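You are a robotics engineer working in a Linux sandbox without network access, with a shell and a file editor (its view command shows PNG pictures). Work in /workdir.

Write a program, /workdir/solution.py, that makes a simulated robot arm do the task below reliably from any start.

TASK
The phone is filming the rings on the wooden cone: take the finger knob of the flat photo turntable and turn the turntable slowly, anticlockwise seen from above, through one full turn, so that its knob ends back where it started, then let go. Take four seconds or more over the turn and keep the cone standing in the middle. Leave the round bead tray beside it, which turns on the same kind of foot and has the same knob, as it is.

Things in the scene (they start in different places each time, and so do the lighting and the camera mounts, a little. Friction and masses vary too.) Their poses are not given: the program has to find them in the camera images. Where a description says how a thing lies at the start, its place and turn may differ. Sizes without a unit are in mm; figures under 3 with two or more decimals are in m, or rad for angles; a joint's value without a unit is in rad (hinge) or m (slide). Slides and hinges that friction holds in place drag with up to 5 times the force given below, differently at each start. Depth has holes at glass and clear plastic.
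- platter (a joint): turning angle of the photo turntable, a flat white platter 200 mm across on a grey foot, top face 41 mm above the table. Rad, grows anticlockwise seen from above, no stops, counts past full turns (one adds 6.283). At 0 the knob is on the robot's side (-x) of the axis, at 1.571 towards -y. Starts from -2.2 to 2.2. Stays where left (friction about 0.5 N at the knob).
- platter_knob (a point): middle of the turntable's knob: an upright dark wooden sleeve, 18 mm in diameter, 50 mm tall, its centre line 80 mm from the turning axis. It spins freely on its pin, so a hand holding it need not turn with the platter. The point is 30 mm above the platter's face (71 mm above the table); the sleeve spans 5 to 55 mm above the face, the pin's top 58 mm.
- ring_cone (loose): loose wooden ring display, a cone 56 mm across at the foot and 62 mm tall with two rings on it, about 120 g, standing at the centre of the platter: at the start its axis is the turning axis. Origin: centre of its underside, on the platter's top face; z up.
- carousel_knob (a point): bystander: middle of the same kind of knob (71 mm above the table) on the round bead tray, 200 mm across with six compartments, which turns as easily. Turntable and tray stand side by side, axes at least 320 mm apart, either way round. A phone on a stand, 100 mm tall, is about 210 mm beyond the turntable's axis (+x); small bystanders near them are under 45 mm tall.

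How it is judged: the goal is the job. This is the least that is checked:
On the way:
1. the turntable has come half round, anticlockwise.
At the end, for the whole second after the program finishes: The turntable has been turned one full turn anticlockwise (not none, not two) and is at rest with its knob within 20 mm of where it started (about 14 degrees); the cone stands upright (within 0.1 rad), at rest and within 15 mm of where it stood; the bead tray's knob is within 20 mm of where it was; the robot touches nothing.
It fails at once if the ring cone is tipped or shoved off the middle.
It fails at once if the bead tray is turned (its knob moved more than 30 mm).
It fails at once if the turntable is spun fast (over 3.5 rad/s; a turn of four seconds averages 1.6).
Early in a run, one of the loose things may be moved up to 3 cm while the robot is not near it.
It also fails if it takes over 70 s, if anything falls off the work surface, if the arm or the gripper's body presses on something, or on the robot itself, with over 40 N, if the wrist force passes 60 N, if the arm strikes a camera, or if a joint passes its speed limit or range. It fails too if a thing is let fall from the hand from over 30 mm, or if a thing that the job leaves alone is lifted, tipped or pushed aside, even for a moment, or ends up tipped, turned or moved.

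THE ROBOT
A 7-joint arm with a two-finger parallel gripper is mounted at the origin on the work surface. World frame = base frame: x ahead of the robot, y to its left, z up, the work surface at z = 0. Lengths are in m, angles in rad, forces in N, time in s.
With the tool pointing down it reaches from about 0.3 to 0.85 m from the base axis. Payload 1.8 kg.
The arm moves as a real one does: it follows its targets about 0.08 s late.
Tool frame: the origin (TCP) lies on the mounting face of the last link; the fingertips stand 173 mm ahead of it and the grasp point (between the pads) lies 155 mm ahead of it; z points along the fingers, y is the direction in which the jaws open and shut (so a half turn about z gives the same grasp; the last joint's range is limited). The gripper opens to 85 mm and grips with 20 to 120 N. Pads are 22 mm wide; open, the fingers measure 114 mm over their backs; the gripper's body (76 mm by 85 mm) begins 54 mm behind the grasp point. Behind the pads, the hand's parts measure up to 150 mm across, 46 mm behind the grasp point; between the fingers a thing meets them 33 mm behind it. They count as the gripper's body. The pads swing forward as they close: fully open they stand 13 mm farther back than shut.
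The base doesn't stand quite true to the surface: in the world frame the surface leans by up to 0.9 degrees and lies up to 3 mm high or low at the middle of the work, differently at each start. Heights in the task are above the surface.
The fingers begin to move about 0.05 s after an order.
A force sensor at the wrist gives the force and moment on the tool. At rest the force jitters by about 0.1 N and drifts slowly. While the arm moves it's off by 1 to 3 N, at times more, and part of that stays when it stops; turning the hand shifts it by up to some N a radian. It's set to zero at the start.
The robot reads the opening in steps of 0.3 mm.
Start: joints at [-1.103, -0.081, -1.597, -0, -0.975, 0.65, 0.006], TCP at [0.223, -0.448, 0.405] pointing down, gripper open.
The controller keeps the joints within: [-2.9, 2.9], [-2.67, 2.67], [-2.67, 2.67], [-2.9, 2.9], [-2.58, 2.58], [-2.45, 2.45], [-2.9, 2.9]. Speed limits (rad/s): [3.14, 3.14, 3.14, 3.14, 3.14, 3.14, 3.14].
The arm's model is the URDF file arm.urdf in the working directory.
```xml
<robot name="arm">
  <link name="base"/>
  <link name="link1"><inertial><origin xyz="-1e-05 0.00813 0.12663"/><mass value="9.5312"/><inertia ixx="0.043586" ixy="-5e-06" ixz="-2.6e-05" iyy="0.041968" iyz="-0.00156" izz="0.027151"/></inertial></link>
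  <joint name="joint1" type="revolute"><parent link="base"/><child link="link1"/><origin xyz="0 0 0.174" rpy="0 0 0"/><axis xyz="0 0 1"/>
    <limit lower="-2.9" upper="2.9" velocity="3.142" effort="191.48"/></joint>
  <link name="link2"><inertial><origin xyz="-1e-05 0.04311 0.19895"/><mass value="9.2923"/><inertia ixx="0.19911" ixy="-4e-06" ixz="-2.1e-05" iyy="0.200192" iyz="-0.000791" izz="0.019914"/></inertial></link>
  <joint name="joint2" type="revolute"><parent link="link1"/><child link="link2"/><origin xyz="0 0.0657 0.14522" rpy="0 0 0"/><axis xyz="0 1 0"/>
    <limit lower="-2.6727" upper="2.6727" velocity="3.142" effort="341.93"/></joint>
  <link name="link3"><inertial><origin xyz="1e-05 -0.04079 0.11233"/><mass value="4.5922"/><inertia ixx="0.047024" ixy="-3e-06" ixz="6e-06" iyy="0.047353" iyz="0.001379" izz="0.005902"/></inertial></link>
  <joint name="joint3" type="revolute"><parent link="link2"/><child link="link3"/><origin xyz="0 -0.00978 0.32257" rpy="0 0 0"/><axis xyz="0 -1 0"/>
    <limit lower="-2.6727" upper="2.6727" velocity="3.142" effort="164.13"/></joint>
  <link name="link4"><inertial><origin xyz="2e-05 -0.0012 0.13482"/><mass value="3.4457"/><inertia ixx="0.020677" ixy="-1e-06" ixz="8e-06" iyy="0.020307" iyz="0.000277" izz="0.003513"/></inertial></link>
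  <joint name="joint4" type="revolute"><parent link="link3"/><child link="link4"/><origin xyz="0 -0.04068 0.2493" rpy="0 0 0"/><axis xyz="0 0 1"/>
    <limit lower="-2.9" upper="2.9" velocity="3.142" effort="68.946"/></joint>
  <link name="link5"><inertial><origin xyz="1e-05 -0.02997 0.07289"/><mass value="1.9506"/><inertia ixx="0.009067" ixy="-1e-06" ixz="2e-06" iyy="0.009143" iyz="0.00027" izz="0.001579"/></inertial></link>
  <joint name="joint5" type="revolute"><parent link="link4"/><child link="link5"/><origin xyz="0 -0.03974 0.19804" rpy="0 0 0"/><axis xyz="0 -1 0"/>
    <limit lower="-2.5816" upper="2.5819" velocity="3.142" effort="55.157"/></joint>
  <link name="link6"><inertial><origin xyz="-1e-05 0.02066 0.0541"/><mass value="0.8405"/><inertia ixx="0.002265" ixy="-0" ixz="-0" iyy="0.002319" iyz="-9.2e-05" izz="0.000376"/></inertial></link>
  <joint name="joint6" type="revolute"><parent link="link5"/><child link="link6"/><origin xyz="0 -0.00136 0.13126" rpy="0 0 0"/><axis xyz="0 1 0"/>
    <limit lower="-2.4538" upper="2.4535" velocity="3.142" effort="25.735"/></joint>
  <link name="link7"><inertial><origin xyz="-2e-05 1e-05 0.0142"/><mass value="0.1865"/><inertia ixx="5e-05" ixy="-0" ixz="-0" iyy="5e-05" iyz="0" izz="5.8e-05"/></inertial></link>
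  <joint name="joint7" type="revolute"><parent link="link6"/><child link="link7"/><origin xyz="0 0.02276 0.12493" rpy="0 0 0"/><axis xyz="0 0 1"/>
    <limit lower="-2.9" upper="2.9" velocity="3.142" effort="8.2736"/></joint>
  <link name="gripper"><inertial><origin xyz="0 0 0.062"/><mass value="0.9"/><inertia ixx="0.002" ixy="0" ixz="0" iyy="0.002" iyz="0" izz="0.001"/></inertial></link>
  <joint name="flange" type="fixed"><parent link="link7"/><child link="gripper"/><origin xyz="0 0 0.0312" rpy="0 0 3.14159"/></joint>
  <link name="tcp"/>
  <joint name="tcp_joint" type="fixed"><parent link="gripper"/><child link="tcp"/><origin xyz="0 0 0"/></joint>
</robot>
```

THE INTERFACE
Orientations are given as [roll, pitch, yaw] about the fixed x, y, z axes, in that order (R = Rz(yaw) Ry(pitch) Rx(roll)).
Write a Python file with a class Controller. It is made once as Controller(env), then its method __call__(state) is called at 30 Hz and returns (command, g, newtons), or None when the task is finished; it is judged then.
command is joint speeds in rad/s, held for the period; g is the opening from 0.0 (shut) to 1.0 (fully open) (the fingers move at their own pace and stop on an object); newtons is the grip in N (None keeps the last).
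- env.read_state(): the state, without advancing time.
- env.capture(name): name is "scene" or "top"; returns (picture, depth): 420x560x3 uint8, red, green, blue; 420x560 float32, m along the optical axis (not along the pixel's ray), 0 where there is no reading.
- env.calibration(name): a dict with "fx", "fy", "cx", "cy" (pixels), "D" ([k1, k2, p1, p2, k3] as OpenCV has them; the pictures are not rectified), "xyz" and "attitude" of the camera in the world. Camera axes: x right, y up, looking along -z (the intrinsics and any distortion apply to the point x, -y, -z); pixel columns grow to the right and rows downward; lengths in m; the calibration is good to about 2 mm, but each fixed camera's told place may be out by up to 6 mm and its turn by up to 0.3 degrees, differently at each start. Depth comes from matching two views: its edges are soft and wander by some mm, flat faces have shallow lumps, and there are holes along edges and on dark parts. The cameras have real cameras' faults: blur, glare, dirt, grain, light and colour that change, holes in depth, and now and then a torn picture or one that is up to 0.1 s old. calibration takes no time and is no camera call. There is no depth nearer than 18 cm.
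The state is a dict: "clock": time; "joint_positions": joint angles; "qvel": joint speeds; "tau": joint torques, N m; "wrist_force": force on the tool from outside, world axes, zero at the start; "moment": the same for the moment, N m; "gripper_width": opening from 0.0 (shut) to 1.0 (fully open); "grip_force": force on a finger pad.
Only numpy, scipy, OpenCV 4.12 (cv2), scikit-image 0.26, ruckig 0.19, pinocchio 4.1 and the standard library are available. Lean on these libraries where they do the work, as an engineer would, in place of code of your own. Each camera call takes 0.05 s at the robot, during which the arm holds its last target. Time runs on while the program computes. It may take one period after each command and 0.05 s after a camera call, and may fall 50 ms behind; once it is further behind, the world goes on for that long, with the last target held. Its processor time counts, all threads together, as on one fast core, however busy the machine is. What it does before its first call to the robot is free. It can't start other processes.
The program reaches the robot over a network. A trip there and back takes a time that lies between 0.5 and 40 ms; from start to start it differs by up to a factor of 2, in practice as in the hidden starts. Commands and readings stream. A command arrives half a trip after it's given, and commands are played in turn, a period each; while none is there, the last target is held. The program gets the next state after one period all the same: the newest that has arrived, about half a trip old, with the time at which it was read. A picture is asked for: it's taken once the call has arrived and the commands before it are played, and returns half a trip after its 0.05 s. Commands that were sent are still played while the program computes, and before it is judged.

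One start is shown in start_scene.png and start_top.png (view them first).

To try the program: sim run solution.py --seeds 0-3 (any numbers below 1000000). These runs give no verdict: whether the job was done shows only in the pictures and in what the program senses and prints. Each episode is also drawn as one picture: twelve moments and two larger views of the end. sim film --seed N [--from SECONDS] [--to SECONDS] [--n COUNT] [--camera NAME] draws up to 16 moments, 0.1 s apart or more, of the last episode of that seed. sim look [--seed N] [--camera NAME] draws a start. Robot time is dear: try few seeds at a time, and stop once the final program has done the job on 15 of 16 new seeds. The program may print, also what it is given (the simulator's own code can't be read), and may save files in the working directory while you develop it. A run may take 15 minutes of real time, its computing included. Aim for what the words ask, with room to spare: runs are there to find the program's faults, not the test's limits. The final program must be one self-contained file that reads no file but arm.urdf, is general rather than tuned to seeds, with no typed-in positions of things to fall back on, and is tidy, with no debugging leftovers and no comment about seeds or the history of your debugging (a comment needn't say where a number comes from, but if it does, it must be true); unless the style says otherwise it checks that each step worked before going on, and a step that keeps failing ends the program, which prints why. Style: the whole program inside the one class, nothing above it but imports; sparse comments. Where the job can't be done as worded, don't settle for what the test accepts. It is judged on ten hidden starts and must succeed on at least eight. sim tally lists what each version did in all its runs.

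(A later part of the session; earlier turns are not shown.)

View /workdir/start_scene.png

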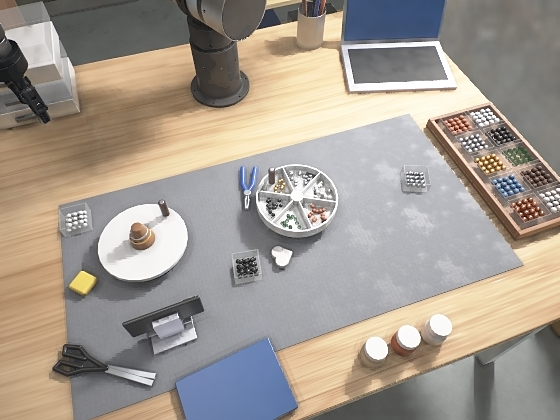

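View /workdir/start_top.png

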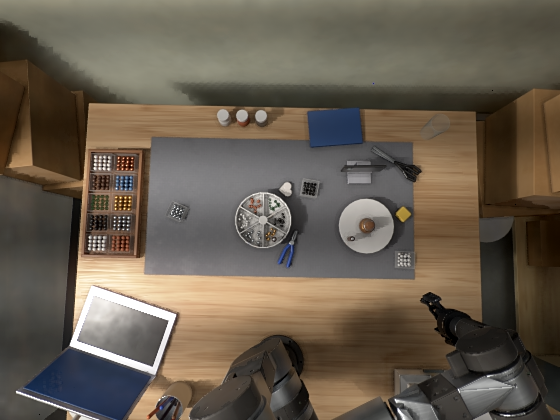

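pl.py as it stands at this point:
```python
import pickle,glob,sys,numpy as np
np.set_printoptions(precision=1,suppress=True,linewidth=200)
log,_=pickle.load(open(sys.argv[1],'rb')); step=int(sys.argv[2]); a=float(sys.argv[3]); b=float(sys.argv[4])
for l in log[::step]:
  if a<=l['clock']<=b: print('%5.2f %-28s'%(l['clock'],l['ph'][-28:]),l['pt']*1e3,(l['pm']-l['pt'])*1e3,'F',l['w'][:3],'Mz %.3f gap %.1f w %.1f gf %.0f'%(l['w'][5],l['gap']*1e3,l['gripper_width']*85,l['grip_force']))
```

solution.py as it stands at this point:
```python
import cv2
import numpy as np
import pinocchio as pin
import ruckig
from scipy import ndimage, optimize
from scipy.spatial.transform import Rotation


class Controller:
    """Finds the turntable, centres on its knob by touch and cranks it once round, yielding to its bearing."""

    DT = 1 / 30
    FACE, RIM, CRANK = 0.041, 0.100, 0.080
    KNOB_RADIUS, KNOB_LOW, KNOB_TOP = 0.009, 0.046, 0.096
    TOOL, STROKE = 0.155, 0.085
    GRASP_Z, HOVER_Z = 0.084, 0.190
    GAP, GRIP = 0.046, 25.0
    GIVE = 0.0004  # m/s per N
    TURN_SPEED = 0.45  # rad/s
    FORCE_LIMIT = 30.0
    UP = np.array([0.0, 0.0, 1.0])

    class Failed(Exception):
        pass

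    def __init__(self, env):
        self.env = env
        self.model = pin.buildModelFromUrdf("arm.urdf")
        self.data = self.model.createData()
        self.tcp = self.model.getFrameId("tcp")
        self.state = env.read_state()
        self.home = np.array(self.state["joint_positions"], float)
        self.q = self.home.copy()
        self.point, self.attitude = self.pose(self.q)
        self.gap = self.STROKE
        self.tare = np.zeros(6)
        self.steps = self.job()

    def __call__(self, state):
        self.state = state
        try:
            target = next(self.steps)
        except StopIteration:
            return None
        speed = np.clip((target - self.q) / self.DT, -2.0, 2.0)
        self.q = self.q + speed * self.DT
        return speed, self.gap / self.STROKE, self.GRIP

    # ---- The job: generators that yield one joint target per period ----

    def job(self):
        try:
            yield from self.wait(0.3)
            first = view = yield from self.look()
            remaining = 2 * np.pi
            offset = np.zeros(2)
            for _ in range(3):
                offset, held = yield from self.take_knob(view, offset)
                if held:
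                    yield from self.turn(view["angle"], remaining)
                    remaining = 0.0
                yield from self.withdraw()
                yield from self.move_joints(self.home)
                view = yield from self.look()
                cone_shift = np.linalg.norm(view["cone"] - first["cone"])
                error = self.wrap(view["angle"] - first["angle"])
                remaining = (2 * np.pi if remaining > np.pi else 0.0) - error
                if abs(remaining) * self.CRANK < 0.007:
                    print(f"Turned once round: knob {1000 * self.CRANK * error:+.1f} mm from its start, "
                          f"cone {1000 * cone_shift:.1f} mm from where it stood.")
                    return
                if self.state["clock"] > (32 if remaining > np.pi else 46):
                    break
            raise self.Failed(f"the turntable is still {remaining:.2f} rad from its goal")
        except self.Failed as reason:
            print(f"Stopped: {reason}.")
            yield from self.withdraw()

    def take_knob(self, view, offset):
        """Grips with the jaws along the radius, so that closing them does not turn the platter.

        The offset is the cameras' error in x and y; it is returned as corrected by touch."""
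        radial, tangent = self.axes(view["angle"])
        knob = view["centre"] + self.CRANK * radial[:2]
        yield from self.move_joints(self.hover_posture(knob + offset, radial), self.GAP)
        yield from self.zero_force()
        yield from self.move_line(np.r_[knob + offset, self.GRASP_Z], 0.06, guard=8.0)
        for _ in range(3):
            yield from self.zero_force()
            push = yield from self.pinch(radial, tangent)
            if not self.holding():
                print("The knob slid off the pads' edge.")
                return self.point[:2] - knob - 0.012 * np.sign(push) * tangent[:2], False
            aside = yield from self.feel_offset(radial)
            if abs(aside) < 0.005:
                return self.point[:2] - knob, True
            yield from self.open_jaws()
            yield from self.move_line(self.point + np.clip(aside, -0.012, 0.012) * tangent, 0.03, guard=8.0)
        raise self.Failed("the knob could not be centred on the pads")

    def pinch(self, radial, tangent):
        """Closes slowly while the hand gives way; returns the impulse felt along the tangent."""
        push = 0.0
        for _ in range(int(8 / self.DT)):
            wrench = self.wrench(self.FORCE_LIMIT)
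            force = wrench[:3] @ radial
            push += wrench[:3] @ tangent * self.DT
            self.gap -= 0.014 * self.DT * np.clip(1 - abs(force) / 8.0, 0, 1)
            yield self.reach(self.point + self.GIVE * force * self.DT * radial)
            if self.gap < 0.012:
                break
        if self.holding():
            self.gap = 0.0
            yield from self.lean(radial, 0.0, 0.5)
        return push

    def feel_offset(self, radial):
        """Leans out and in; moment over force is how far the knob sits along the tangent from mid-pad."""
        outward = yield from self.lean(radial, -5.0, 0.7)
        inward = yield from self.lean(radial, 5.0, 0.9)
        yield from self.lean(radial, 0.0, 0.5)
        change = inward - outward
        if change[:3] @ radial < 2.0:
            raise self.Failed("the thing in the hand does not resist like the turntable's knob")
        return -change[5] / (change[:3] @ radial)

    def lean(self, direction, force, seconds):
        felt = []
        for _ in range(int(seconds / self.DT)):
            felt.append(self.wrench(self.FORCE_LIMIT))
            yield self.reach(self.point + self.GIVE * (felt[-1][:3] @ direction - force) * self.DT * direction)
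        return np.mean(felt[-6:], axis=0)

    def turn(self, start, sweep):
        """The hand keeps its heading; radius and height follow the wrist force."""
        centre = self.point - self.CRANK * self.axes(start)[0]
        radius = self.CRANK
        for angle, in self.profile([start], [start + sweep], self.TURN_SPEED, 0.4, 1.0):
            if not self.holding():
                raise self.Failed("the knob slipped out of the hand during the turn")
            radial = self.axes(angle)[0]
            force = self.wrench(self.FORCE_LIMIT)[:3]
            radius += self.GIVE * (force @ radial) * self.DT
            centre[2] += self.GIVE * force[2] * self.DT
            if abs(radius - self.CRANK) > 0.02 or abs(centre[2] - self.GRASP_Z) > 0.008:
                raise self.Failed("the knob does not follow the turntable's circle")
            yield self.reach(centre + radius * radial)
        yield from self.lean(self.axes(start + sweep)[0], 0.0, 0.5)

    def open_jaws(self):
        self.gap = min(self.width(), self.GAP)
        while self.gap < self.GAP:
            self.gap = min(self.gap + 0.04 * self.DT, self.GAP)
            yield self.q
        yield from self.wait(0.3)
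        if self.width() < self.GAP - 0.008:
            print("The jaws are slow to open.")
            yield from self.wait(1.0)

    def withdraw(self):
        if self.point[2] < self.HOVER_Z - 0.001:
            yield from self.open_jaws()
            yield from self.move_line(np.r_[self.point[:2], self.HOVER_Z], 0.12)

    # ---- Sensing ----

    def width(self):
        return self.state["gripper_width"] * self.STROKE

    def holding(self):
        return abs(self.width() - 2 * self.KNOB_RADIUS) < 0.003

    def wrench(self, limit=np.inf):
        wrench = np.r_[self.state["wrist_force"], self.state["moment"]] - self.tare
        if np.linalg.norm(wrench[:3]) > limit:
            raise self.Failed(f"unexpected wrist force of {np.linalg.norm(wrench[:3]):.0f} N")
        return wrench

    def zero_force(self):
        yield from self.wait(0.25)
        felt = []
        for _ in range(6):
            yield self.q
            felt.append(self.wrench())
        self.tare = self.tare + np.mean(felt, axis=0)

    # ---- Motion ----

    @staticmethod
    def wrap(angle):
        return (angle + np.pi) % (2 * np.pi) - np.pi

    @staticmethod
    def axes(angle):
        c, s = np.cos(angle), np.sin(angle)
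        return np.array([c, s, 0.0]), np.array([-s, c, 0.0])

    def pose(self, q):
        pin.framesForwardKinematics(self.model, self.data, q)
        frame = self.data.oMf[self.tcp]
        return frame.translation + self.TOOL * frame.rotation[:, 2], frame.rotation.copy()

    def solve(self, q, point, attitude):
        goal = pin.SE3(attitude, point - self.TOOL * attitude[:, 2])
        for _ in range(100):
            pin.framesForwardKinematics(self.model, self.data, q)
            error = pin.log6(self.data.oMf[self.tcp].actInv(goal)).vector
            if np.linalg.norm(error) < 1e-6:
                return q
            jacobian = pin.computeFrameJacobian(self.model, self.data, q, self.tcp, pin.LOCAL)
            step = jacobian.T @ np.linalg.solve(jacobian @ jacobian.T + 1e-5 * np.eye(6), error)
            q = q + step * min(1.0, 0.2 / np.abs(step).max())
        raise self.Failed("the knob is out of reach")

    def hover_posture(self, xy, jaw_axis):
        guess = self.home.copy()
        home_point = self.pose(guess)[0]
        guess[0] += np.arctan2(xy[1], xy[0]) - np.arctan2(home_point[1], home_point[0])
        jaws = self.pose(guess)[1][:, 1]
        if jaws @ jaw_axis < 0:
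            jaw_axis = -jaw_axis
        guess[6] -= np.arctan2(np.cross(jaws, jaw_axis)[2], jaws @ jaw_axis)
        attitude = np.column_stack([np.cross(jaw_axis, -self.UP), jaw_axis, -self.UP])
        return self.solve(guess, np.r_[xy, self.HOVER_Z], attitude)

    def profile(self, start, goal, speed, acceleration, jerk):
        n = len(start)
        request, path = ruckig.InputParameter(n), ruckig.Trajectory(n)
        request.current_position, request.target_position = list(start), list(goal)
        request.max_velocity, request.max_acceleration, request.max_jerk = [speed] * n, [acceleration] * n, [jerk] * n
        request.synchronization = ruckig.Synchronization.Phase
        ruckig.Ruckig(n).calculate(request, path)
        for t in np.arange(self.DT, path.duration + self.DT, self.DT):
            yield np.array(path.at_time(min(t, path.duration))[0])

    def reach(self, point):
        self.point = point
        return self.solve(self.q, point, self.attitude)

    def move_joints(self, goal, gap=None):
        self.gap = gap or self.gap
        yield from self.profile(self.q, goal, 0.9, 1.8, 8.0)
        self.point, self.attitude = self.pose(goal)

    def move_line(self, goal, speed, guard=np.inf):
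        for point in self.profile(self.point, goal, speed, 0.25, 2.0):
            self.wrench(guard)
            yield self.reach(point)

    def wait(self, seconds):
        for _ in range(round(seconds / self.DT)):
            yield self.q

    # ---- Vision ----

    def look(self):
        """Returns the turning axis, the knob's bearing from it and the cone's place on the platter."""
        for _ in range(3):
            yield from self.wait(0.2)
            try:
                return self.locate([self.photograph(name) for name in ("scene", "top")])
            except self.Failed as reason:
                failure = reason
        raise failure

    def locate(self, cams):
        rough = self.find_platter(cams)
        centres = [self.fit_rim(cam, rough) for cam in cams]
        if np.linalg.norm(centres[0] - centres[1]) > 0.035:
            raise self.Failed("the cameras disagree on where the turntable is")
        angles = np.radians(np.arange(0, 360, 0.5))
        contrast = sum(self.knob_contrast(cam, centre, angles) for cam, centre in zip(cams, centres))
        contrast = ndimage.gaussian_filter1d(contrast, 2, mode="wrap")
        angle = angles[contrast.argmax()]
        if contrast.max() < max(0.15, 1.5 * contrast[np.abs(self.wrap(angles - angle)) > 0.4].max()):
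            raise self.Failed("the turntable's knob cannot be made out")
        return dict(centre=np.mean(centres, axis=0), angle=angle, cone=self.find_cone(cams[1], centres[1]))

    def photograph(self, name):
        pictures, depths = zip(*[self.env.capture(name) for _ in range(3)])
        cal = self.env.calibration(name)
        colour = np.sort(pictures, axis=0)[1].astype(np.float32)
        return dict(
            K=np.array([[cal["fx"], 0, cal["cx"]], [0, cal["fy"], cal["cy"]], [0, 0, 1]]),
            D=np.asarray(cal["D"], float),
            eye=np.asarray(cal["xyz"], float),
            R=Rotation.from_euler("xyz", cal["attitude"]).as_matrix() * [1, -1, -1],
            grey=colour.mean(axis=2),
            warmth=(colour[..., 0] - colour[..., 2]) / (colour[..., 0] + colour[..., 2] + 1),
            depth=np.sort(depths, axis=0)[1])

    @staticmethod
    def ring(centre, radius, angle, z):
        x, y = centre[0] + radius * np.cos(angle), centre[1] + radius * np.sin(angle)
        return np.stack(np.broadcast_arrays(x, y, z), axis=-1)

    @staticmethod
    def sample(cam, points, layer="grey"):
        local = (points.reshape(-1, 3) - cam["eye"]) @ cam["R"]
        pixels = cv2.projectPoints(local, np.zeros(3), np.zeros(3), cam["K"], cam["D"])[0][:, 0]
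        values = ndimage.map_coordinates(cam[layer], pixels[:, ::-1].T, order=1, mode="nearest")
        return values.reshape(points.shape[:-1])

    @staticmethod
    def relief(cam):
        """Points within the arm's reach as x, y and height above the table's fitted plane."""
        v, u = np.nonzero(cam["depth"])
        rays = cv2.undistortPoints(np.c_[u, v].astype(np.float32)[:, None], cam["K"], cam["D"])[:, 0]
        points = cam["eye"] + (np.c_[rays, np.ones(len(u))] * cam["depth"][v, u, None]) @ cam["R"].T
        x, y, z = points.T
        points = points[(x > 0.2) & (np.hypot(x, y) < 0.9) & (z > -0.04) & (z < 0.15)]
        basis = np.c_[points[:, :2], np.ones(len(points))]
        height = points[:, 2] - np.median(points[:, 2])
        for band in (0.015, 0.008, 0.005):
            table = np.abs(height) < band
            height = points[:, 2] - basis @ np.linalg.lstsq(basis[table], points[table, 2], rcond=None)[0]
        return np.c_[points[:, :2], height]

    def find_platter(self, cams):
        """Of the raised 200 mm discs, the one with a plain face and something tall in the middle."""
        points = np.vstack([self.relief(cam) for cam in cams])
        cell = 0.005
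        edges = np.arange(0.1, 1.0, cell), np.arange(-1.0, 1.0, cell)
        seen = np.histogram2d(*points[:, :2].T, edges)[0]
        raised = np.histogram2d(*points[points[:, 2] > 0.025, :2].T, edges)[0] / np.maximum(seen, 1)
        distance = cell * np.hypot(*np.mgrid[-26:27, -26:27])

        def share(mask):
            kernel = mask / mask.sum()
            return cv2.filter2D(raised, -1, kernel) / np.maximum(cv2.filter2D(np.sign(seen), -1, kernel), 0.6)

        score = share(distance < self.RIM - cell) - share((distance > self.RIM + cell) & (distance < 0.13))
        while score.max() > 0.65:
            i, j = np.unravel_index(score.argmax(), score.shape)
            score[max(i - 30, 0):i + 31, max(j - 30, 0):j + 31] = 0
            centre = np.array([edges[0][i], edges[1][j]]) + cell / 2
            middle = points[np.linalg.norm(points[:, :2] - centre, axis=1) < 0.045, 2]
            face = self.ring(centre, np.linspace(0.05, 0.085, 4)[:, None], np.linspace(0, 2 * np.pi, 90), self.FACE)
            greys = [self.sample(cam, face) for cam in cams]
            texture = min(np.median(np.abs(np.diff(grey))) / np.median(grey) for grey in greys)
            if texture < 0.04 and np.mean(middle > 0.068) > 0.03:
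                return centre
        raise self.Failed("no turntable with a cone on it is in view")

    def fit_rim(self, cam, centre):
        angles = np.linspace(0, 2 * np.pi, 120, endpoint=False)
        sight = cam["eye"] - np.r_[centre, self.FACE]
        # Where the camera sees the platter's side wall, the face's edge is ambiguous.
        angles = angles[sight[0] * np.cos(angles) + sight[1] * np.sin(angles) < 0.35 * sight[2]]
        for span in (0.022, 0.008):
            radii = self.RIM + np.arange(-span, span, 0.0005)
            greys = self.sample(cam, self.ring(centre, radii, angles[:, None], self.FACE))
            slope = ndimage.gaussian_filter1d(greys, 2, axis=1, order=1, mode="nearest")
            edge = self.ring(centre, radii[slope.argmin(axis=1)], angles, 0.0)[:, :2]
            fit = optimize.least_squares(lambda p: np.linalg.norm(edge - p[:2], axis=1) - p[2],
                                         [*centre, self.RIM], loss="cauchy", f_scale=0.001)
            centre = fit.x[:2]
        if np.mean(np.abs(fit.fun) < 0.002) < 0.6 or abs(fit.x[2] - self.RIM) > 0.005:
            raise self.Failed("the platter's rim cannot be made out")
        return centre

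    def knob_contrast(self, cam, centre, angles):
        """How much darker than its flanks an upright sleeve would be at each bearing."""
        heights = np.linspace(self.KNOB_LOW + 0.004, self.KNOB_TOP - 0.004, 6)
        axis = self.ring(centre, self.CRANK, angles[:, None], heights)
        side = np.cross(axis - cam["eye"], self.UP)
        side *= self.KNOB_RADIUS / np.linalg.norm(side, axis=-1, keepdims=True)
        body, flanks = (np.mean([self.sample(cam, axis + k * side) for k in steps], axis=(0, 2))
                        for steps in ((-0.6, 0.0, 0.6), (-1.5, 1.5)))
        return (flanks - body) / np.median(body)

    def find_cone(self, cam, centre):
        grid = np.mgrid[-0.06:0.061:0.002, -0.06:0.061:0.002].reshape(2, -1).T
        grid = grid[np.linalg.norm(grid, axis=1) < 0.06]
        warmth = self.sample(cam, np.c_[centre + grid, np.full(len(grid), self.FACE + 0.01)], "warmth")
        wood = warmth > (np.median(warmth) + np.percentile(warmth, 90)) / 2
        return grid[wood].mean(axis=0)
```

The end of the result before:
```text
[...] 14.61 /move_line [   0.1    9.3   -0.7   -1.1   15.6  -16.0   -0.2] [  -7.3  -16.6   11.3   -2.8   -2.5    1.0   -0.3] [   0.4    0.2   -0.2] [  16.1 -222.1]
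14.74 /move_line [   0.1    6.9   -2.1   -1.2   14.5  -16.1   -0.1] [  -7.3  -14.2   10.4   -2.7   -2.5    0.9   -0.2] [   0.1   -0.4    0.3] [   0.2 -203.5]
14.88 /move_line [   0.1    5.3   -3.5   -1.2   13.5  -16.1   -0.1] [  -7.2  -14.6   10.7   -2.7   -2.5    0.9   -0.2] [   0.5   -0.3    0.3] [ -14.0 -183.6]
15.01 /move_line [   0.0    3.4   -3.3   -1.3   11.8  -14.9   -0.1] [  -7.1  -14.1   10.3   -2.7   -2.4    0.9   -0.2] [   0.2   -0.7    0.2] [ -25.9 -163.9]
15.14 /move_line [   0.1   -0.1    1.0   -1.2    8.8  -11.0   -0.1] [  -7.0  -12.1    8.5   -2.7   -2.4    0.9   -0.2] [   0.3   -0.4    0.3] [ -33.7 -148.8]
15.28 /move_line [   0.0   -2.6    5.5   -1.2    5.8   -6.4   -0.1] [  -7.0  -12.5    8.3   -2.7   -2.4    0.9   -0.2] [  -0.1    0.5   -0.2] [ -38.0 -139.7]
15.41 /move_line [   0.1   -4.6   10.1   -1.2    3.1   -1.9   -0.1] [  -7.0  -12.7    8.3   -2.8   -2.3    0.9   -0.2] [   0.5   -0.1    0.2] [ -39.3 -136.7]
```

```bash
cd /workdir; python - <<'E'
s=open('solution.py').read()
a=s.index("    def job(self):"); b=s.index("    # ---- Sensing ----")
s=s[:a]+'''    def job(self):
        try:
            first = view = yield from self.look()
            remaining = 2 * np.pi
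            offset = np.zeros(2)
            for _ in range(3):
                radial, tangent = self.axes(view["angle"])
                seen = view["centre"] + self.CRANK * radial[:2]
                knob = yield from self.feel_for_knob(seen + offset, radial, tangent)
                held = knob is not None and (yield from self.grip(knob))
                if held:
                    offset = knob - seen
                    yield from self.turn(view["angle"], remaining)
                    remaining = 0.0
                yield from self.withdraw()
                yield from self.move_joints(self.home)
                before, view = view, (yield from self.look())
                nudge = self.wrap(view["angle"] - before["angle"])
                if not held and abs(nudge) > 0.02:
                    # A pad's corner pushed the knob aside: it lies on the side to which it went.
                    offset = offset + 0.013 * np.sign(nudge) * tangent[:2]
                cone_shift = np.linalg.norm(view["cone"] - first["cone"])
                error = self.wrap(view["angle"] - first["angle"])
                remaining = (2 * np.pi if remaining > np.pi else 0.0) - error
                if abs(remaining) * self.CRANK < 0.007:
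                    print(f"Turned once round: knob {1000 * self.CRANK * error:+.1f} mm from its start, "
                          f"cone {1000 * cone_shift:.1f} mm from where it stood.")
                    return
                if self.state["clock"] > (32 if remaining > np.pi else 46):
                    break
            raise self.Failed(f"the turntable is still {remaining:.2f} rad from its goal")
        except self.Failed as reason:
            print(f"Stopped: {reason}.")
            yield from self.withdraw()

    def feel_for_knob(self, knob, radial, tangent):
        """Touches the knob with one pad, along the radius so that the platter stays put.

        Returns the knob's x and y, or None if it was not felt."""
        self.gap = self.FEEL_GAP
        yield from self.move_joints(self.hover_posture(knob + self.FEEL_BIAS * radial[:2], radial))
        yield from self.zero_force()
        # The arm starts sagging below its target; having moved, it stands on it.
        self.q = np.array(self.state["joint_positions"], float)
        self.point = self.hand()
        for _ in range(2):
            yield from self.move_line(np.r_[knob + self.FEEL_BIAS * radial[:2], self.GRASP_Z], 0.07, guard=10.0)
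            yield from self.zero_force()
            while abs(self.wrench()[:3] @ radial) < 2.0 and self.gap > 0.014:
                self.gap -= 0.012 * self.DT
                yield self.q
            felt = yield from self.mean_wrench(0.15)
            force = felt[:3] @ radial
            if abs(force) < 1.0 and not self.holding():
                print("The knob was not felt between the pads.")
                return None
            outward = np.sign(force) * (self.width() / 2 - self.KNOB_RADIUS)
            knob = (self.hand() + outward * radial)[:2]
            if abs(force) >= 1.0:
                pad = np.sign(force) * self.width() / 2
                aside = (pad * (felt[:3] @ tangent) - felt[5]) / force
                return knob + np.clip(aside, -0.014, 0.014) * tangent[:2]
            yield from self.open_jaws(self.FEEL_GAP)
        return knob

    def grip(self, knob):
        yield from self.open_jaws(min(self.width() + 0.006, self.FEEL_GAP))
        yield from self.move_line(np.r_[knob, self.GRASP_Z], 0.04, guard=10.0)
        while self.gap > 0.012:
            self.gap -= (0.04 if self.gap > 0.026 else 0.015) * self.DT
            self.wrench(self.FORCE_LIMIT)
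            yield self.q
        self.gap = 0.0
        yield from self.wait(0.2)
        if not self.holding() or self.state["grip_force"] < self.GRIP / 2:
            print("The jaws closed without holding the knob.")
            return False
        return True

    def turn(self, start, sweep):
        """The hand keeps its heading, while the circle's radius and height yield to the knob."""
        centre = self.hand() - self.CRANK * self.axes(start)[0]
        radius, height = self.CRANK, centre[2]
        angles = [a[0] for a in self.profile([start], [start + sweep], self.TURN_SPEED, 0.4, 1.0)]
        for angle in angles + angles[-1:] * 20:
            if not self.holding():
                raise self.Failed("the knob slipped out of the hand during the turn")
            arm = self.hand() - centre
            radial = self.axes(np.arctan2(arm[1], arm[0]))[0]
            force = self.wrench(self.FORCE_LIMIT)[:3]
            # Drawing the target towards the measured place keeps the servos from winding up.
            radius += self.DT * (self.GIVE * (force @ radial) + self.ANCHOR * (arm @ radial - radius))
            height += self.DT * (self.GIVE * force[2] + self.ANCHOR * (centre[2] + arm[2] - height))
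            if abs(radius - self.CRANK) > 0.02 or abs(height - centre[2]) > 0.01:
                raise self.Failed("the knob does not follow the turntable's circle")
            yield self.reach(self.ring(centre, radius, angle, height))

    def open_jaws(self, gap):
        self.gap = gap
        for _ in range(round(1.5 / self.DT)):
            yield self.q
            if self.width() > gap - 0.002:
                return
        raise self.Failed("the jaws do not open")

    def withdraw(self):
        if self.point[2] < self.HOVER_Z - 0.02:
            yield from self.open_jaws(max(self.width(), self.RELEASE_GAP))
            yield from self.move_line(np.r_[self.point[:2], self.HOVER_Z], 0.12)

'''+s[b:]
a=s.index("    def zero_force(self):"); b=s.index("    # ---- Motion ----")
s=s[:a]+'''    def mean_wrench(self, settle):
        yield from self.wait(settle)
        felt = []
        for _ in range(8):
            yield self.q
            felt.append(self.wrench())
        return np.mean(felt, axis=0)

    def zero_force(self):
        self.tare = self.tare + (yield from self.mean_wrench(0.3))

'''+s[b:]
s=s.replace('''    def width(self):''','''    def hand(self):
        return self.pose(np.asarray(self.state["joint_positions"], float))[0]

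    def width(self):''')
s=s.replace('''    GAP, GRIP = 0.046, 25.0
    GIVE = 0.0004  # m/s per N
    TURN_SPEED = 0.45  # rad/s''','''    FEEL_GAP, FEEL_BIAS, RELEASE_GAP = 0.066, 0.010, 0.040
    GRIP = 22.0
    GIVE, ANCHOR = 0.0007, 2.0  # m/s per N, 1/s
    TURN_SPEED = 0.42  # rad/s''')
s=s.replace('''goal, gap=None):
        self.gap = gap or self.gap
''','''goal):
''')
open('solution.py','w').write(s)
m=open('mkdev.sh').read()
a=m.index("    def feel_offset"); b=m.index("    def __call__")
m=m[:a]+'''    def feel_for_knob(s,k,r,t):
        a=yield from super().feel_for_knob(k,r,t)
        if a is not None: print(' touch: radial %.1f tangent %.1f'%((a-k)@r[:2]*1e3,(a-k)@t[:2]*1e3))
        return a
'''+m[b:]
m=m.replace("('pinch','turn')","('feel_for_knob/mean','grip','turn','withdraw')")
open('mkdev.sh','w').write(m)
E
./mkdev.sh; sim run dev.py --seeds 0-1
```

```text
seed 0: ran (34.62 s, 0.31 s of it while the program computed)
  peaks (forces smoothed over 0.04 s; joint_speed as a share of its limit): {'wrist_N': 6.82, 'joint_speed': 0.29}
  printed:
    t=0.2 view [0.4653 0.2083] 185.0 [-0.1 -3.2]
     touch: radial -1.8 tangent 1.7
    t=32.8 view [0.4653 0.2083] 184.5 [-0.1 -3.3]
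    Turned once round: knob -0.7 mm from its start, cone 0.0 mm from where it stood.
     feel_for_knob/mean: 0.4s maxF 2.5 grip: 2.3s maxF 2.0 turn: 17.1s maxF 7.2 withdraw: 1.7s maxF 2.8  data/l_1799215525478296004.pkl
seed 1: ran (33.98 s, 0.38 s of it while the program computed)
  peaks (forces smoothed over 0.04 s; joint_speed as a share of its limit): {'wrist_N': 7.59, 'joint_speed': 0.29}
  printed:
    t=0.2 view [ 0.5064 -0.2358] 145.0 [-0.   2.1]
     touch: radial -3.4 tangent 1.2
    t=32.2 view [ 0.5063 -0.2358] 145.0 [-0.1  2. ]
    Turned once round: knob +0.0 mm from its start, cone 0.1 mm from where it stood.
     feel_for_knob/mean: 0.4s maxF 2.6 grip: 2.3s maxF 2.5 turn: 17.1s maxF 7.6 withdraw: 1.7s maxF 2.4  data/l_1799215524995550710.pkl
seed 0 drawn, picture: /workdir/pics/film_10_0.png
seed 1 drawn, picture: /workdir/pics/film_10_1.png
2 run
```

```bash
cd /workdir; python pl.py data/l_1799215525478296004.pkl 8 5 31; sim film --seed 1 --from 10 --to 29 --n 12
```

View /workdir/pics/film_10_1.png

```text
 5.23 knob/feel_for_knob/move_line [376.8 200.9 105.6] [0.3 0.2 7.2] F [ 0.4 -0.4  0.3] Mz 0.007 gap 66.0 w 65.9 gf 0
 5.50 knob/feel_for_knob/move_line [375.9 200.5  88.3] [0.2 0.1 5.9] F [-0.3 -0.3 -0. ] Mz 0.003 gap 66.0 w 65.9 gf 0
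 5.77 knob/feel_for_knob/move_line [375.6 200.4  84. ] [-0.3 -0.3 -0.2] F [ 0.3 -0.1 -0.1] Mz 0.003 gap 66.0 w 65.9 gf 0
 6.03 /zero_force/mean_wrench/wait [375.6 200.4  84. ] [ 0.1 -0.1 -0.1] F [0.4 0.1 0.2] Mz 0.006 gap 66.0 w 65.9 gf 0
 6.30 _knob/zero_force/mean_wrench [375.6 200.4  84. ] [ 0.  -0.1 -0.1] F [ 0.1 -0.1  0.1] Mz 0.006 gap 66.0 w 65.9 gf 0
 6.57 feel_for_knob/feel_for_knob  [375.6 200.4  84. ] [-0.  -0.1 -0.1] F [-0.  -0.2 -0.2] Mz 0.004 gap 63.2 w 64.0 gf 0
 6.83 feel_for_knob/feel_for_knob  [375.6 200.4  84. ] [ 0.  -0.1 -0.1] F [-0.3  0.3  0.2] Mz -0.004 gap 60.0 w 61.0 gf 0
 7.10 feel_for_knob/feel_for_knob  [375.6 200.4  84. ] [-0.1  0.2 -0.1] F [-0.1  0.4  0.1] Mz 0.006 gap 56.8 w 57.8 gf 0
 7.37 feel_for_knob/feel_for_knob  [375.6 200.4  84. ] [-0.1  0.2 -0.1] F [-0.1  0.3 -0.1] Mz 0.004 gap 53.6 w 54.5 gf 0
 7.63 feel_for_knob/feel_for_knob  [375.6 200.4  84. ] [-0.1  0.2 -0.1] F [0.1 0.1 0.2] Mz 0.001 gap 50.4 w 51.3 gf 0
 7.90 feel_for_knob/feel_for_knob  [375.6 200.4  84. ] [-0.1  0.2 -0.1] F [-0.   0.3 -0.1] Mz -0.006 gap 47.2 w 48.0 gf 0
 8.17 feel_for_knob/feel_for_knob  [375.6 200.4  84. ] [-0.1  0.2 -0.1] F [0.  0.2 0.1] Mz 0.007 gap 44.0 w 45.1 gf 0
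 8.43 feel_for_knob/feel_for_knob  [375.6 200.4  84. ] [ 0.1  0.2 -0.1] F [ 0.5 -0.2  0.3] Mz 0.002 gap 40.8 w 41.8 gf 0
 8.70 ob/feel_for_knob/mean_wrench [375.6 200.4  84. ] [1.  0.7 0.2] F [2.  0.3 0.4] Mz 0.009 gap 39.6 w 39.5 gf 1
 8.97 grip/open_jaws               [375.6 200.4  84. ] [1.  0.7 0.2] F [1.9 0.1 0.8] Mz 0.007 gap 45.5 w 39.5 gf 1
 9.23 grip/move_line               [378.1 200.3  84. ] [-2.5  0.4 -0.3] F [0.1 0.2 0.2] Mz -0.005 gap 45.5 w 45.4 gf 0
 9.50 grip/move_line               [387.  199.8  84. ] [-5.6  0.7 -2.5] F [-0.1  0.3 -0. ] Mz -0.002 gap 45.5 w 45.4 gf 0
 9.77 grip                         [387.5 199.8  84. ] [-0.8  0.2 -0.7] F [-0.4 -0.1  0.3] Mz -0.001 gap 40.2 w 43.4 gf 0
10.03 grip                         [387.5 199.8  84. ] [-0.5  0.  -0.5] F [ 0.  -0.1 -0. ] Mz 0.004 gap 29.5 w 32.6 gf 0
10.30 grip                         [387.5 199.8  84. ] [-0.5  0.  -0.4] F [-0.  -0.3  0.4] Mz 0.009 gap 23.0 w 24.2 gf 0
10.57 grip                         [387.5 199.8  84. ] [-0.4  0.  -0.4] F [-0.2 -0.3  0.2] Mz 0.018 gap 19.0 w 20.2 gf 0
10.83 grip                         [387.5 199.8  84. ] [ 0.2  0.3 -0.2] F [ 0.5 -0.1  1.3] Mz -0.000 gap 15.0 w 17.3 gf 22
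11.10 grip/wait                    [387.5 199.8  84. ] [ 0.2  0.3 -0.2] F [ 0.6 -0.3  1.2] Mz 0.004 gap 0.0 w 17.3 gf 22
11.37 turn                         [387.8 200.   83.9] [-0.   0.  -0.1] F [ 0.3 -0.1  0.4] Mz 0.005 gap 0.0 w 17.3 gf 22
11.63 turn                         [387.9 199.4  83.7] [-0.1  0.6  0.2] F [ 0.3 -0.3 -1. ] Mz 0.001 gap 0.0 w 17.3 gf 22
11.90 turn                         [388.1 196.9  83.6] [-0.2  2.5  0.2] F [-1.1  2.2 -0.6] Mz 0.003 gap 0.0 w 17.3 gf 22
12.17 turn                         [388.5 192.   83.3] [-0.2  3.4  0.6] F [-3.1  2.2 -4.9] Mz -0.004 gap 0.0 w 17.3 gf 22
12.43 turn                         [389.9 185.   83.2] [-0.6  4.   0.5] F [-3.2  2.3 -0.8] Mz -0.004 gap 0.0 w 17.3 gf 22
12.70 turn                         [392.5 176.7  83.4] [-1.2  4.2  0.2] F [-2.7  1.7  0.5] Mz -0.004 gap 0.0 w 17.3 gf 22
12.97 turn                         [396.2 168.4  83.6] [-1.5  3.5 -0.1] F [-2.1  1.4  0.9] Mz -0.003 gap 0.0 w 17.3 gf 22
13.23 turn                         [401.  160.7  83.4] [-2.2  3.2  0.1] F [-0.5  2.7 -2.3] Mz -0.002 gap 0.0 w 17.3 gf 22
13.50 turn                         [406.7 153.7  83.8] [-3.   2.8 -0.4] F [-0.3  3.2  4.1] Mz 0.001 gap 0.0 w 17.3 gf 23
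13.77 turn                         [413.  147.2  84. ] [-3.5  2.5 -0.7] F [-0.7  2.9  2.6] Mz 0.003 gap 0.0 w 17.3 gf 22
14.03 turn                         [420.  141.4  83.9] [-3.8  2.  -0.6] F [-1.2  3.1  0.8] Mz 0.006 gap 0.0 w 17.3 gf 22
14.30 turn                         [427.5 136.4  83.7] [-4.1  1.6 -0.5] F [-1.6  2.3  0.4] Mz -0.003 gap 0.0 w 17.3 gf 22
14.57 turn                         [435.6 132.1  83.6] [-4.2  1.2 -0.4] F [-2.2  1.1  0.9] Mz -0.007 gap 0.0 w 17.3 gf 22
14.83 turn                         [444.1 128.7  83.6] [-4.1  0.9 -0.3] F [-2.8  0.6  0.5] Mz -0.007 gap 0.0 w 17.3 gf 22
15.10 turn                         [452.9 126.3  83.5] [-4.   0.5 -0.3] F [-2.6  0.7  1. ] Mz -0.000 gap 0.0 w 17.3 gf 22
15.37 turn                         [462.  125.   83.4] [-3.9  0.1 -0.3] F [-2.6 -0.1  0.3] Mz 0.002 gap 0.0 w 17.3 gf 22
15.63 turn                         [471.2 124.7  83.4] [-3.8 -0.3 -0.3] F [-2.  -0.1  0.6] Mz -0.003 gap 0.0 w 17.3 gf 22
15.90 turn                         [480.4 125.6  83.4] [-3.8 -0.7 -0.3] F [-2.4 -0.   0.6] Mz -0.002 gap 0.0 w 17.3 gf 22
16.17 turn                         [489.4 127.5  83.4] [-3.8 -1.1 -0.3] F [-2.5 -0.4  0.8] Mz -0.004 gap 0.0 w 17.3 gf 22
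16.43 turn                         [498.2 130.5  83.5] [-3.6 -1.5 -0.3] F [-3.  -0.7  1.1] Mz -0.003 gap 0.0 w 17.3 gf 22
16.70 turn                         [506.4 134.7  83.6] [-3.6 -2.5 -0.4] F [-4.5  3.2  1.7] Mz 0.000 gap 0.0 w 17.3 gf 22
16.97 turn                         [514.1 139.7  83.7] [-3.1 -2.8 -0.4] F [-3.5 -0.1  1. ] Mz 0.001 gap 0.0 w 17.3 gf 22
17.23 turn                         [521.5 145.2  83.6] [-2.6 -2.6 -0.3] F [-1.8 -2.2  0.5] Mz 0.004 gap 0.0 w 17.3 gf 22
17.50 turn                         [528.1 151.5  83.6] [-2.5 -2.5 -0.2] F [-1.7 -2.2  0.4] Mz 0.000 gap 0.0 w 17.3 gf 22
17.77 turn                         [533.9 158.7  83.6] [-2.2 -2.7 -0.2] F [-2.  -1.8  1.1] Mz -0.003 gap 0.0 w 17.3 gf 22
18.03 turn                         [538.8 166.5  83.8] [-2.  -3.  -0.3] F [-1.4 -2.   1.7] Mz 0.006 gap 0.0 w 17.3 gf 22
18.30 turn                         [542.7 174.8  83.9] [-1.7 -3.2 -0.3] F [-0.8 -2.3  1.5] Mz -0.002 gap 0.0 w 17.3 gf 22
18.57 turn                         [545.6 183.5  84. ] [-1.4 -3.4 -0.4] F [-1.7 -1.8  1.6] Mz -0.006 gap 0.0 w 17.3 gf 22
18.83 turn                         [547.4 192.4  84. ] [-0.9 -3.5 -0.3] F [-1.7 -1.6  1.3] Mz -0.002 gap 0.0 w 17.3 gf 22
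19.10 turn                         [548.2 201.5  84.1] [-0.5 -3.5 -0.3] F [-1.4 -2.3  1.4] Mz 0.005 gap 0.0 w 17.3 gf 22
19.37 turn                         [547.9 210.5  84.1] [-0.  -3.5 -0.3] F [-1.8 -2.8  0.6] Mz -0.000 gap 0.0 w 17.3 gf 22
19.63 turn                         [546.7 219.4  84.2] [ 0.4 -3.5 -0.3] F [-1.2 -2.1  1.2] Mz -0.008 gap 0.0 w 17.3 gf 22
19.90 turn                         [544.4 228.1  84.3] [ 0.8 -3.4 -0.2] F [-1.6 -2.9  1.1] Mz -0.013 gap 0.0 w 17.3 gf 22
20.17 turn                         [541.3 236.5  84.3] [ 1.2 -3.2 -0.2] F [-0.9 -3.2  1.1] Mz 0.003 gap 0.0 w 17.3 gf 22
20.43 turn                         [537.2 244.3  84.4] [ 1.7 -3.  -0.3] F [-0.9 -3.5  1.6] Mz 0.001 gap 0.0 w 17.3 gf 22
20.70 turn                         [532.1 251.6  84.7] [ 2.4 -2.7 -0.5] F [-2.8 -4.9  3.6] Mz -0.009 gap 0.0 w 17.3 gf 22
20.97 turn                         [526.2 258.1  84.6] [ 3.2 -2.4 -0.3] F [-2.3 -5.5 -0. ] Mz -0.008 gap 0.0 w 17.3 gf 22
21.23 turn                         [519.8 264.   84.6] [ 3.7 -2.1 -0.2] F [-1.5 -5.7  0.4] Mz 0.005 gap 0.0 w 17.3 gf 22
21.50 turn                         [512.9 269.2  84.5] [ 4.3 -1.8 -0.1] F [-1.5 -5.7 -0.3] Mz -0.000 gap 0.0 w 17.3 gf 22
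21.77 turn                         [505.5 273.6  84.4] [ 4.8 -1.4 -0. ] F [-0.5 -5.4  0.2] Mz -0.001 gap 0.0 w 17.3 gf 22
22.03 turn                         [497.7 277.2  84.4] [ 5.3 -0.9  0.1] F [-0.3 -5.8 -0.4] Mz 0.003 gap 0.0 w 17.3 gf 22
22.30 turn                         [489.6 279.9  84.3] [ 5.8 -0.4  0.2] F [ 0.5 -5.6 -1.2] Mz 0.001 gap 0.0 w 17.3 gf 22
22.57 turn                         [481.3 281.7  84.2] [6.3 0.2 0.3] F [ 1.1 -6.1 -1.4] Mz -0.005 gap 0.0 w 17.3 gf 22
22.83 turn                         [472.9 282.7  84.1] [6.7 0.8 0.5] F [ 1.9 -5.  -2.1] Mz -0.005 gap 0.0 w 17.3 gf 22
23.10 turn                         [464.4 282.7  83.9] [7.2 1.5 0.7] F [ 2.  -4.8 -2.6] Mz 0.005 gap 0.0 w 17.3 gf 22
23.37 turn                         [455.9 281.9  83.8] [7.6 2.3 0.8] F [ 2.9 -4.1 -3. ] Mz -0.006 gap 0.0 w 17.3 gf 22
23.63 turn                         [447.6 280.3  83.6] [7.  3.  0.9] F [ 3.  -2.1 -2.7] Mz 0.003 gap 0.0 w 17.3 gf 22
23.90 turn                         [439.4 278.   83.8] [4.7 2.8 0.8] F [ 2.9 -0.  -1.2] Mz 0.001 gap 0.0 w 17.3 gf 22
24.17 turn                         [431.5 274.7  84.1] [3.7 2.7 0.4] F [2.3 0.8 0.5] Mz 0.002 gap 0.0 w 17.3 gf 22
24.43 turn                         [424.  270.5  84.3] [2.9 2.6 0.1] F [2.2 0.9 1. ] Mz 0.008 gap 0.0 w 17.3 gf 22
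24.70 turn                         [417.  265.5  84.5] [ 2.4  2.7 -0.1] F [2.2 0.7 0.2] Mz -0.000 gap 0.0 w 17.3 gf 22
24.97 turn                         [410.9 259.3  84.4] [ 2.   3.7 -0. ] F [ 5.7 -2.6 -0.7] Mz 0.016 gap 0.0 w 17.3 gf 22
25.23 turn                         [405.7 252.5  84.2] [1.6 4.7 0.1] F [ 5.5 -1.9 -0.7] Mz 0.003 gap 0.0 w 17.3 gf 22
25.50 turn                         [400.9 245.4  84.1] [1.  4.7 0.1] F [ 3.6  0.7 -0.2] Mz 0.009 gap 0.0 w 17.3 gf 22
25.77 turn                         [396.4 237.9  84.3] [ 0.5  3.9 -0.1] F [1.2 2.3 1.5] Mz 0.005 gap 0.0 w 17.3 gf 22
26.03 turn                         [392.9 230.   84.3] [ 0.3  3.7 -0.2] F [0.9 2.3 0.8] Mz 0.004 gap 0.0 w 17.3 gf 22
26.30 turn                         [390.4 221.6  84.2] [ 0.1  3.9 -0.2] F [ 0.8  2.6 -0.6] Mz -0.001 gap 0.0 w 17.3 gf 22
26.57 turn                         [388.9 213.4  84.1] [-0.3  3.2 -0.2] F [-0.   2.3  0.1] Mz 0.006 gap 0.0 w 17.3 gf 22
26.83 turn                         [388.2 206.9  84. ] [-0.4  2.4 -0.2] F [-0.6  2.4  0.3] Mz -0.002 gap 0.0 w 17.3 gf 22
27.10 turn                         [388.1 202.6  84. ] [-0.4  1.5 -0.2] F [ 0.1  2.6 -0. ] Mz 0.000 gap 0.0 w 17.3 gf 22
27.37 turn                         [388.  200.5  83.9] [-0.3  0.7 -0.1] F [-0.2  2.4 -0. ] Mz -0.005 gap 0.0 w 17.3 gf 22
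27.63 turn                         [388.  200.1  83.9] [-0.2  0.2 -0.2] F [-0.2  2.8  0.4] Mz -0.004 gap 0.0 w 17.3 gf 22
27.90 turn                         [387.9 200.1  83.9] [-0.1  0.2 -0.1] F [-0.3  2.5  0.4] Mz -0.001 gap 0.0 w 17.3 gf 22
28.17 turn                         [387.9 200.1  83.9] [-0.1  0.1 -0.1] F [0.1 2.7 0.5] Mz -0.000 gap 0.0 w 17.3 gf 22
28.43 withdraw/open_jaws           [387.9 200.1  83.9] [-0.1  0.1 -0.1] F [-0.   2.8  0.2] Mz -0.002 gap 40.0 w 17.3 gf 22
28.70 withdraw/move_line           [387.9 200.1  84.2] [-0.9 -1.  -0.8] F [0.1 0.1 0.3] Mz -0.004 gap 40.0 w 40.2 gf 0
28.97 withdraw/move_line           [387.9 200.1  95.6] [-2.3 -1.8 -9.6] F [0.6 0.5 0.2] Mz 0.000 gap 40.0 w 40.2 gf 0
29.23 withdraw/move_line           [387.9 200.1 123.6] [ -0.7  -1.  -13.6] F [ 0.1 -0.7 -0.7] Mz -0.012 gap 40.0 w 40.2 gf 0
29.50 withdraw/move_line           [387.9 200.1 155.6] [  0.1  -0.5 -12.6] F [-0.5  1.   0.4] Mz 0.006 gap 40.0 w 40.2 gf 0
29.77 withdraw/move_line           [387.9 200.1 181.4] [ 0.2  0.  -8. ] F [-0.2  0.6  0.4] Mz 0.003 gap 40.0 w 40.2 gf 0
30.03 withdraw/move_line           [387.9 200.1 189.9] [-0.   0.  -1.5] F [ 0.  -0.2  0.3] Mz -0.001 gap 40.0 w 40.2 gf 0
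30.30 move_joints/profile          [387.9 200.1 190. ] [-0.3 -0.1 -0.4] F [0.1 0.4 0.1] Mz 0.011 gap 40.0 w 40.2 gf 0
30.57 move_joints/profile          [387.9 200.1 190. ] [ 12.7 -21.5   3.9] F [-0.9  0.2  0.5] Mz 0.009 gap 40.0 w 40.2 gf 0
30.83 move_joints/profile          [387.9 200.1 190. ] [ 43.  -94.5   9.7] F [-0.3  2.7 -0.3] Mz 0.003 gap 40.0 w 40.2 gf 0
picture: /workdir/pics/part_0_1.png
```

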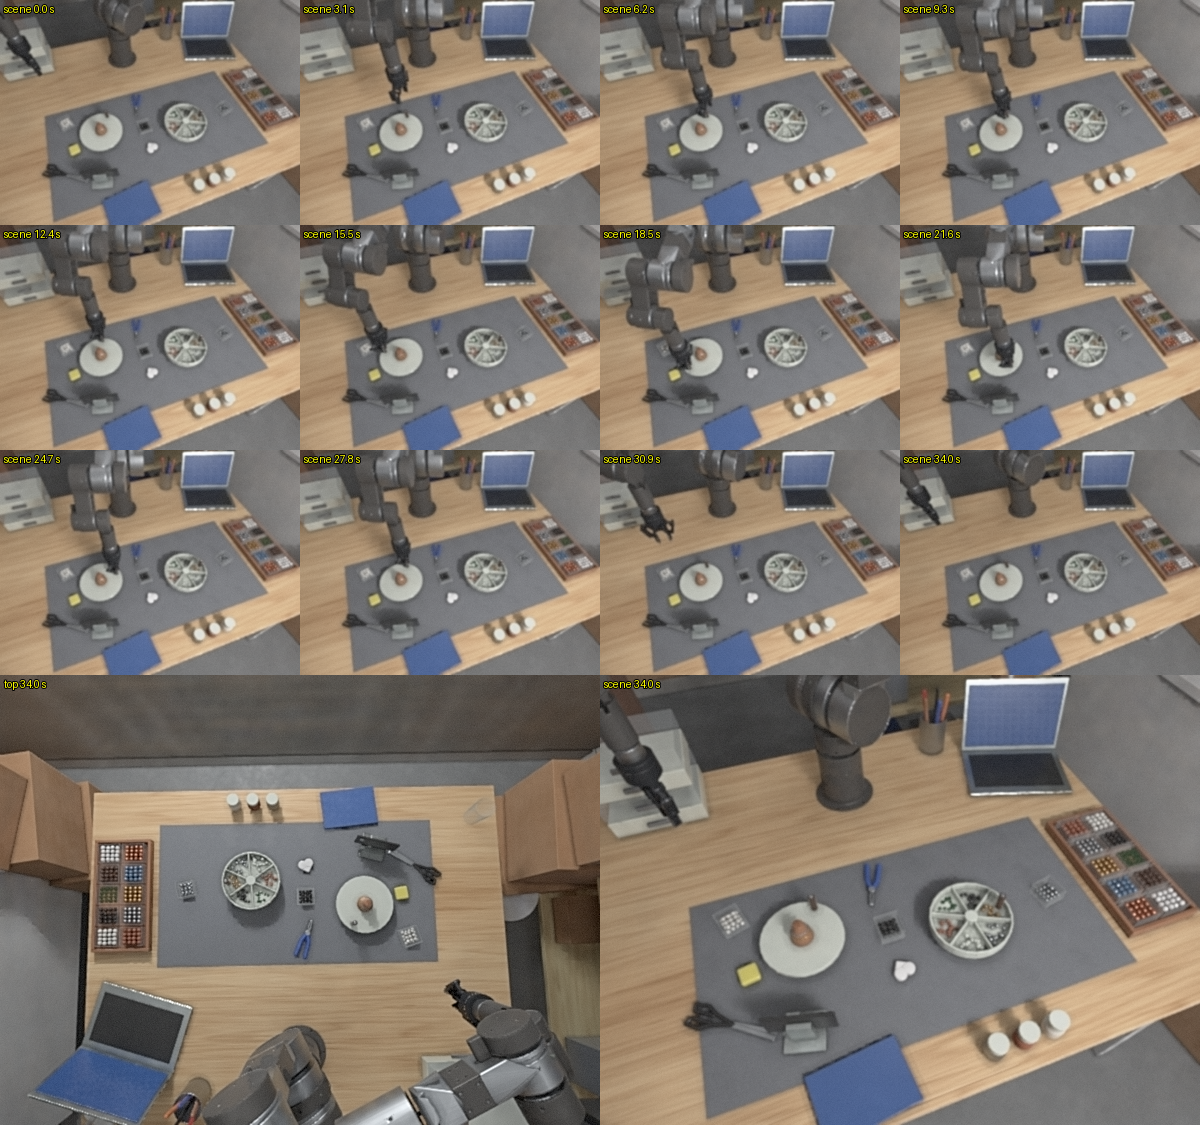

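```bash
cd /workdir; python - <<'E'
s=open('solution.py').read()
a=s.index("    def __call__"); b=s.index("    def feel_for_knob")
s=s[:a]+'''    def __call__(self, state):
        self.state = state
        try:
            target = next(self.steps)
        except StopIteration:
            return None
        except self.Failed as reason:
            print(f"Stopped: {reason}.")
            if self.failed:
                return None
            self.failed, self.steps, target = True, self.withdraw(), self.q
        speed = np.clip((target - self.q) / self.DT, -2.0, 2.0)
        self.q = self.q + speed * self.DT
        return speed, self.gap / self.STROKE, self.GRIP

    # ---- The job: generators that yield one joint target per period ----

    def job(self):
        first = view = yield from self.look()
        turned, remaining = False, 2 * np.pi
        camera_error = np.zeros(2)
        while abs(remaining) * self.CRANK > self.TOLERANCE:
            if self.state["clock"] + self.ATTEMPT_TIME + abs(remaining) / self.TURN_SPEED > self.TIME_LIMIT:
                raise self.Failed(f"no time for another try, the turntable is {remaining:.2f} rad from its goal")
            radial, tangent = self.axes(view["angle"])
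            seen = view["centre"] + self.CRANK * radial[:2]
            knob = yield from self.feel_for_knob(seen + camera_error, radial, tangent)
            held = knob is not None and (yield from self.grip(knob))
            if held:
                yield from self.turn(view["angle"], remaining)
                turned, camera_error = True, knob - seen
            yield from self.withdraw()
            yield from self.move_joints(self.home)
            before, view = view, (yield from self.look())
            nudge = self.wrap(view["angle"] - before["angle"])
            if not held and abs(nudge) > 0.02:
                # A pad's corner pushed the knob aside: it lies on the side to which it went.
                camera_error = camera_error + 0.013 * np.sign(nudge) * tangent[:2]
            remaining = (0.0 if turned else 2 * np.pi) - self.wrap(view["angle"] - first["angle"])
            cone_shift = np.linalg.norm(view["cone"] - first["cone"])
            if cone_shift > 0.010:
                print(f"The cone has moved by {1000 * cone_shift:.0f} mm.")
        print(f"Turned once round: knob {1000 * self.CRANK * abs(remaining):.1f} mm from its start, "
              f"cone {1000 * cone_shift:.1f} mm from where it stood.")

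'''+s[b:]
s=s.replace("0.066, 0.010, 0.040","0.070, 0.010, 0.040")
s=s.replace("    FORCE_LIMIT = 30.0\n","    FORCE_LIMIT, TOLERANCE = 30.0, 0.007\n    TIME_LIMIT, ATTEMPT_TIME = 70.0, 23.0\n")
s=s.replace("        self.steps = self.job()\n","        self.failed = False\n        self.steps = self.job()\n")
open('solution.py','w').write(s)
E
./mkdev.sh 0.009,0.008; sim run dev.py --seeds 2;  ./mkdev.sh -0.009,-0.014; sim run dev.py --seeds 3; ./mkdev.sh 0,0.018; sim run dev.py --seeds 4
```

```text
seed 2: ran (34.13 s, 0.39 s of it while the program computed)
  peaks (forces smoothed over 0.04 s; joint_speed as a share of its limit): {'wrist_N': 6.93, 'joint_speed': 0.29}
  printed:
    t=0.2 view [0.4831 0.1618] 231.5 [-0.9 -3.1]
     touch: radial -5.4 tangent -6.4
    t=32.3 view [0.4831 0.1617] 231.0 [-0.9 -3. ]
    Turned once round: knob 0.7 mm from its start, cone 0.0 mm from where it stood.
     feel_for_knob/mean: 0.4s maxF 2.9 grip: 2.6s maxF 2.4 turn: 17.1s maxF 7.7 withdraw: 1.7s maxF 1.8  data/l_1799215606498382157.pkl
seed 2 drawn, picture: /workdir/pics/film_11_2.png
1 run
seed 3: ran (33.73 s, 0.33 s of it while the program computed)
  peaks (forces smoothed over 0.04 s; joint_speed as a share of its limit): {'wrist_N': 7.42, 'joint_speed': 0.27}
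  printed:
    t=0.2 view [ 0.5208 -0.262 ] 202.0 [-0.6  1.1]
     touch: radial 11.7 tangent 9.9
    t=31.9 view [ 0.5208 -0.2621] 202.0 [-0.7  1.1]
    Turned once round: knob 0.0 mm from its start, cone 0.1 mm from where it stood.
     feel_for_knob/mean: 0.4s maxF 4.1 grip: 1.8s maxF 4.2 turn: 17.1s maxF 7.5 withdraw: 1.7s maxF 1.2  data/l_1799215645667100401.pkl
seed 3 drawn, picture: /workdir/pics/film_12_3.png
1 run
seed 4: ran (35.08 s, 0.31 s of it while the program computed)
  peaks (forces smoothed over 0.04 s; joint_speed as a share of its limit): {'wrist_N': 8.1, 'joint_speed': 0.29}
  printed:
    t=0.2 view [0.5723 0.277 ] 277.5 [-0.7 -3.7]
     touch: radial 3.4 tangent -8.1
    t=33.3 view [0.5723 0.277 ] 277.5 [-0.9 -3.6]
    Turned once round: knob 0.0 mm from its start, cone 0.2 mm from where it stood.
     feel_for_knob/mean: 0.4s maxF 3.3 grip: 1.9s maxF 3.0 turn: 17.1s maxF 8.1 withdraw: 1.7s maxF 2.7  data/l_1799215685896739246.pkl
seed 4 drawn, picture: /workdir/pics/film_13_4.png
1 run
```

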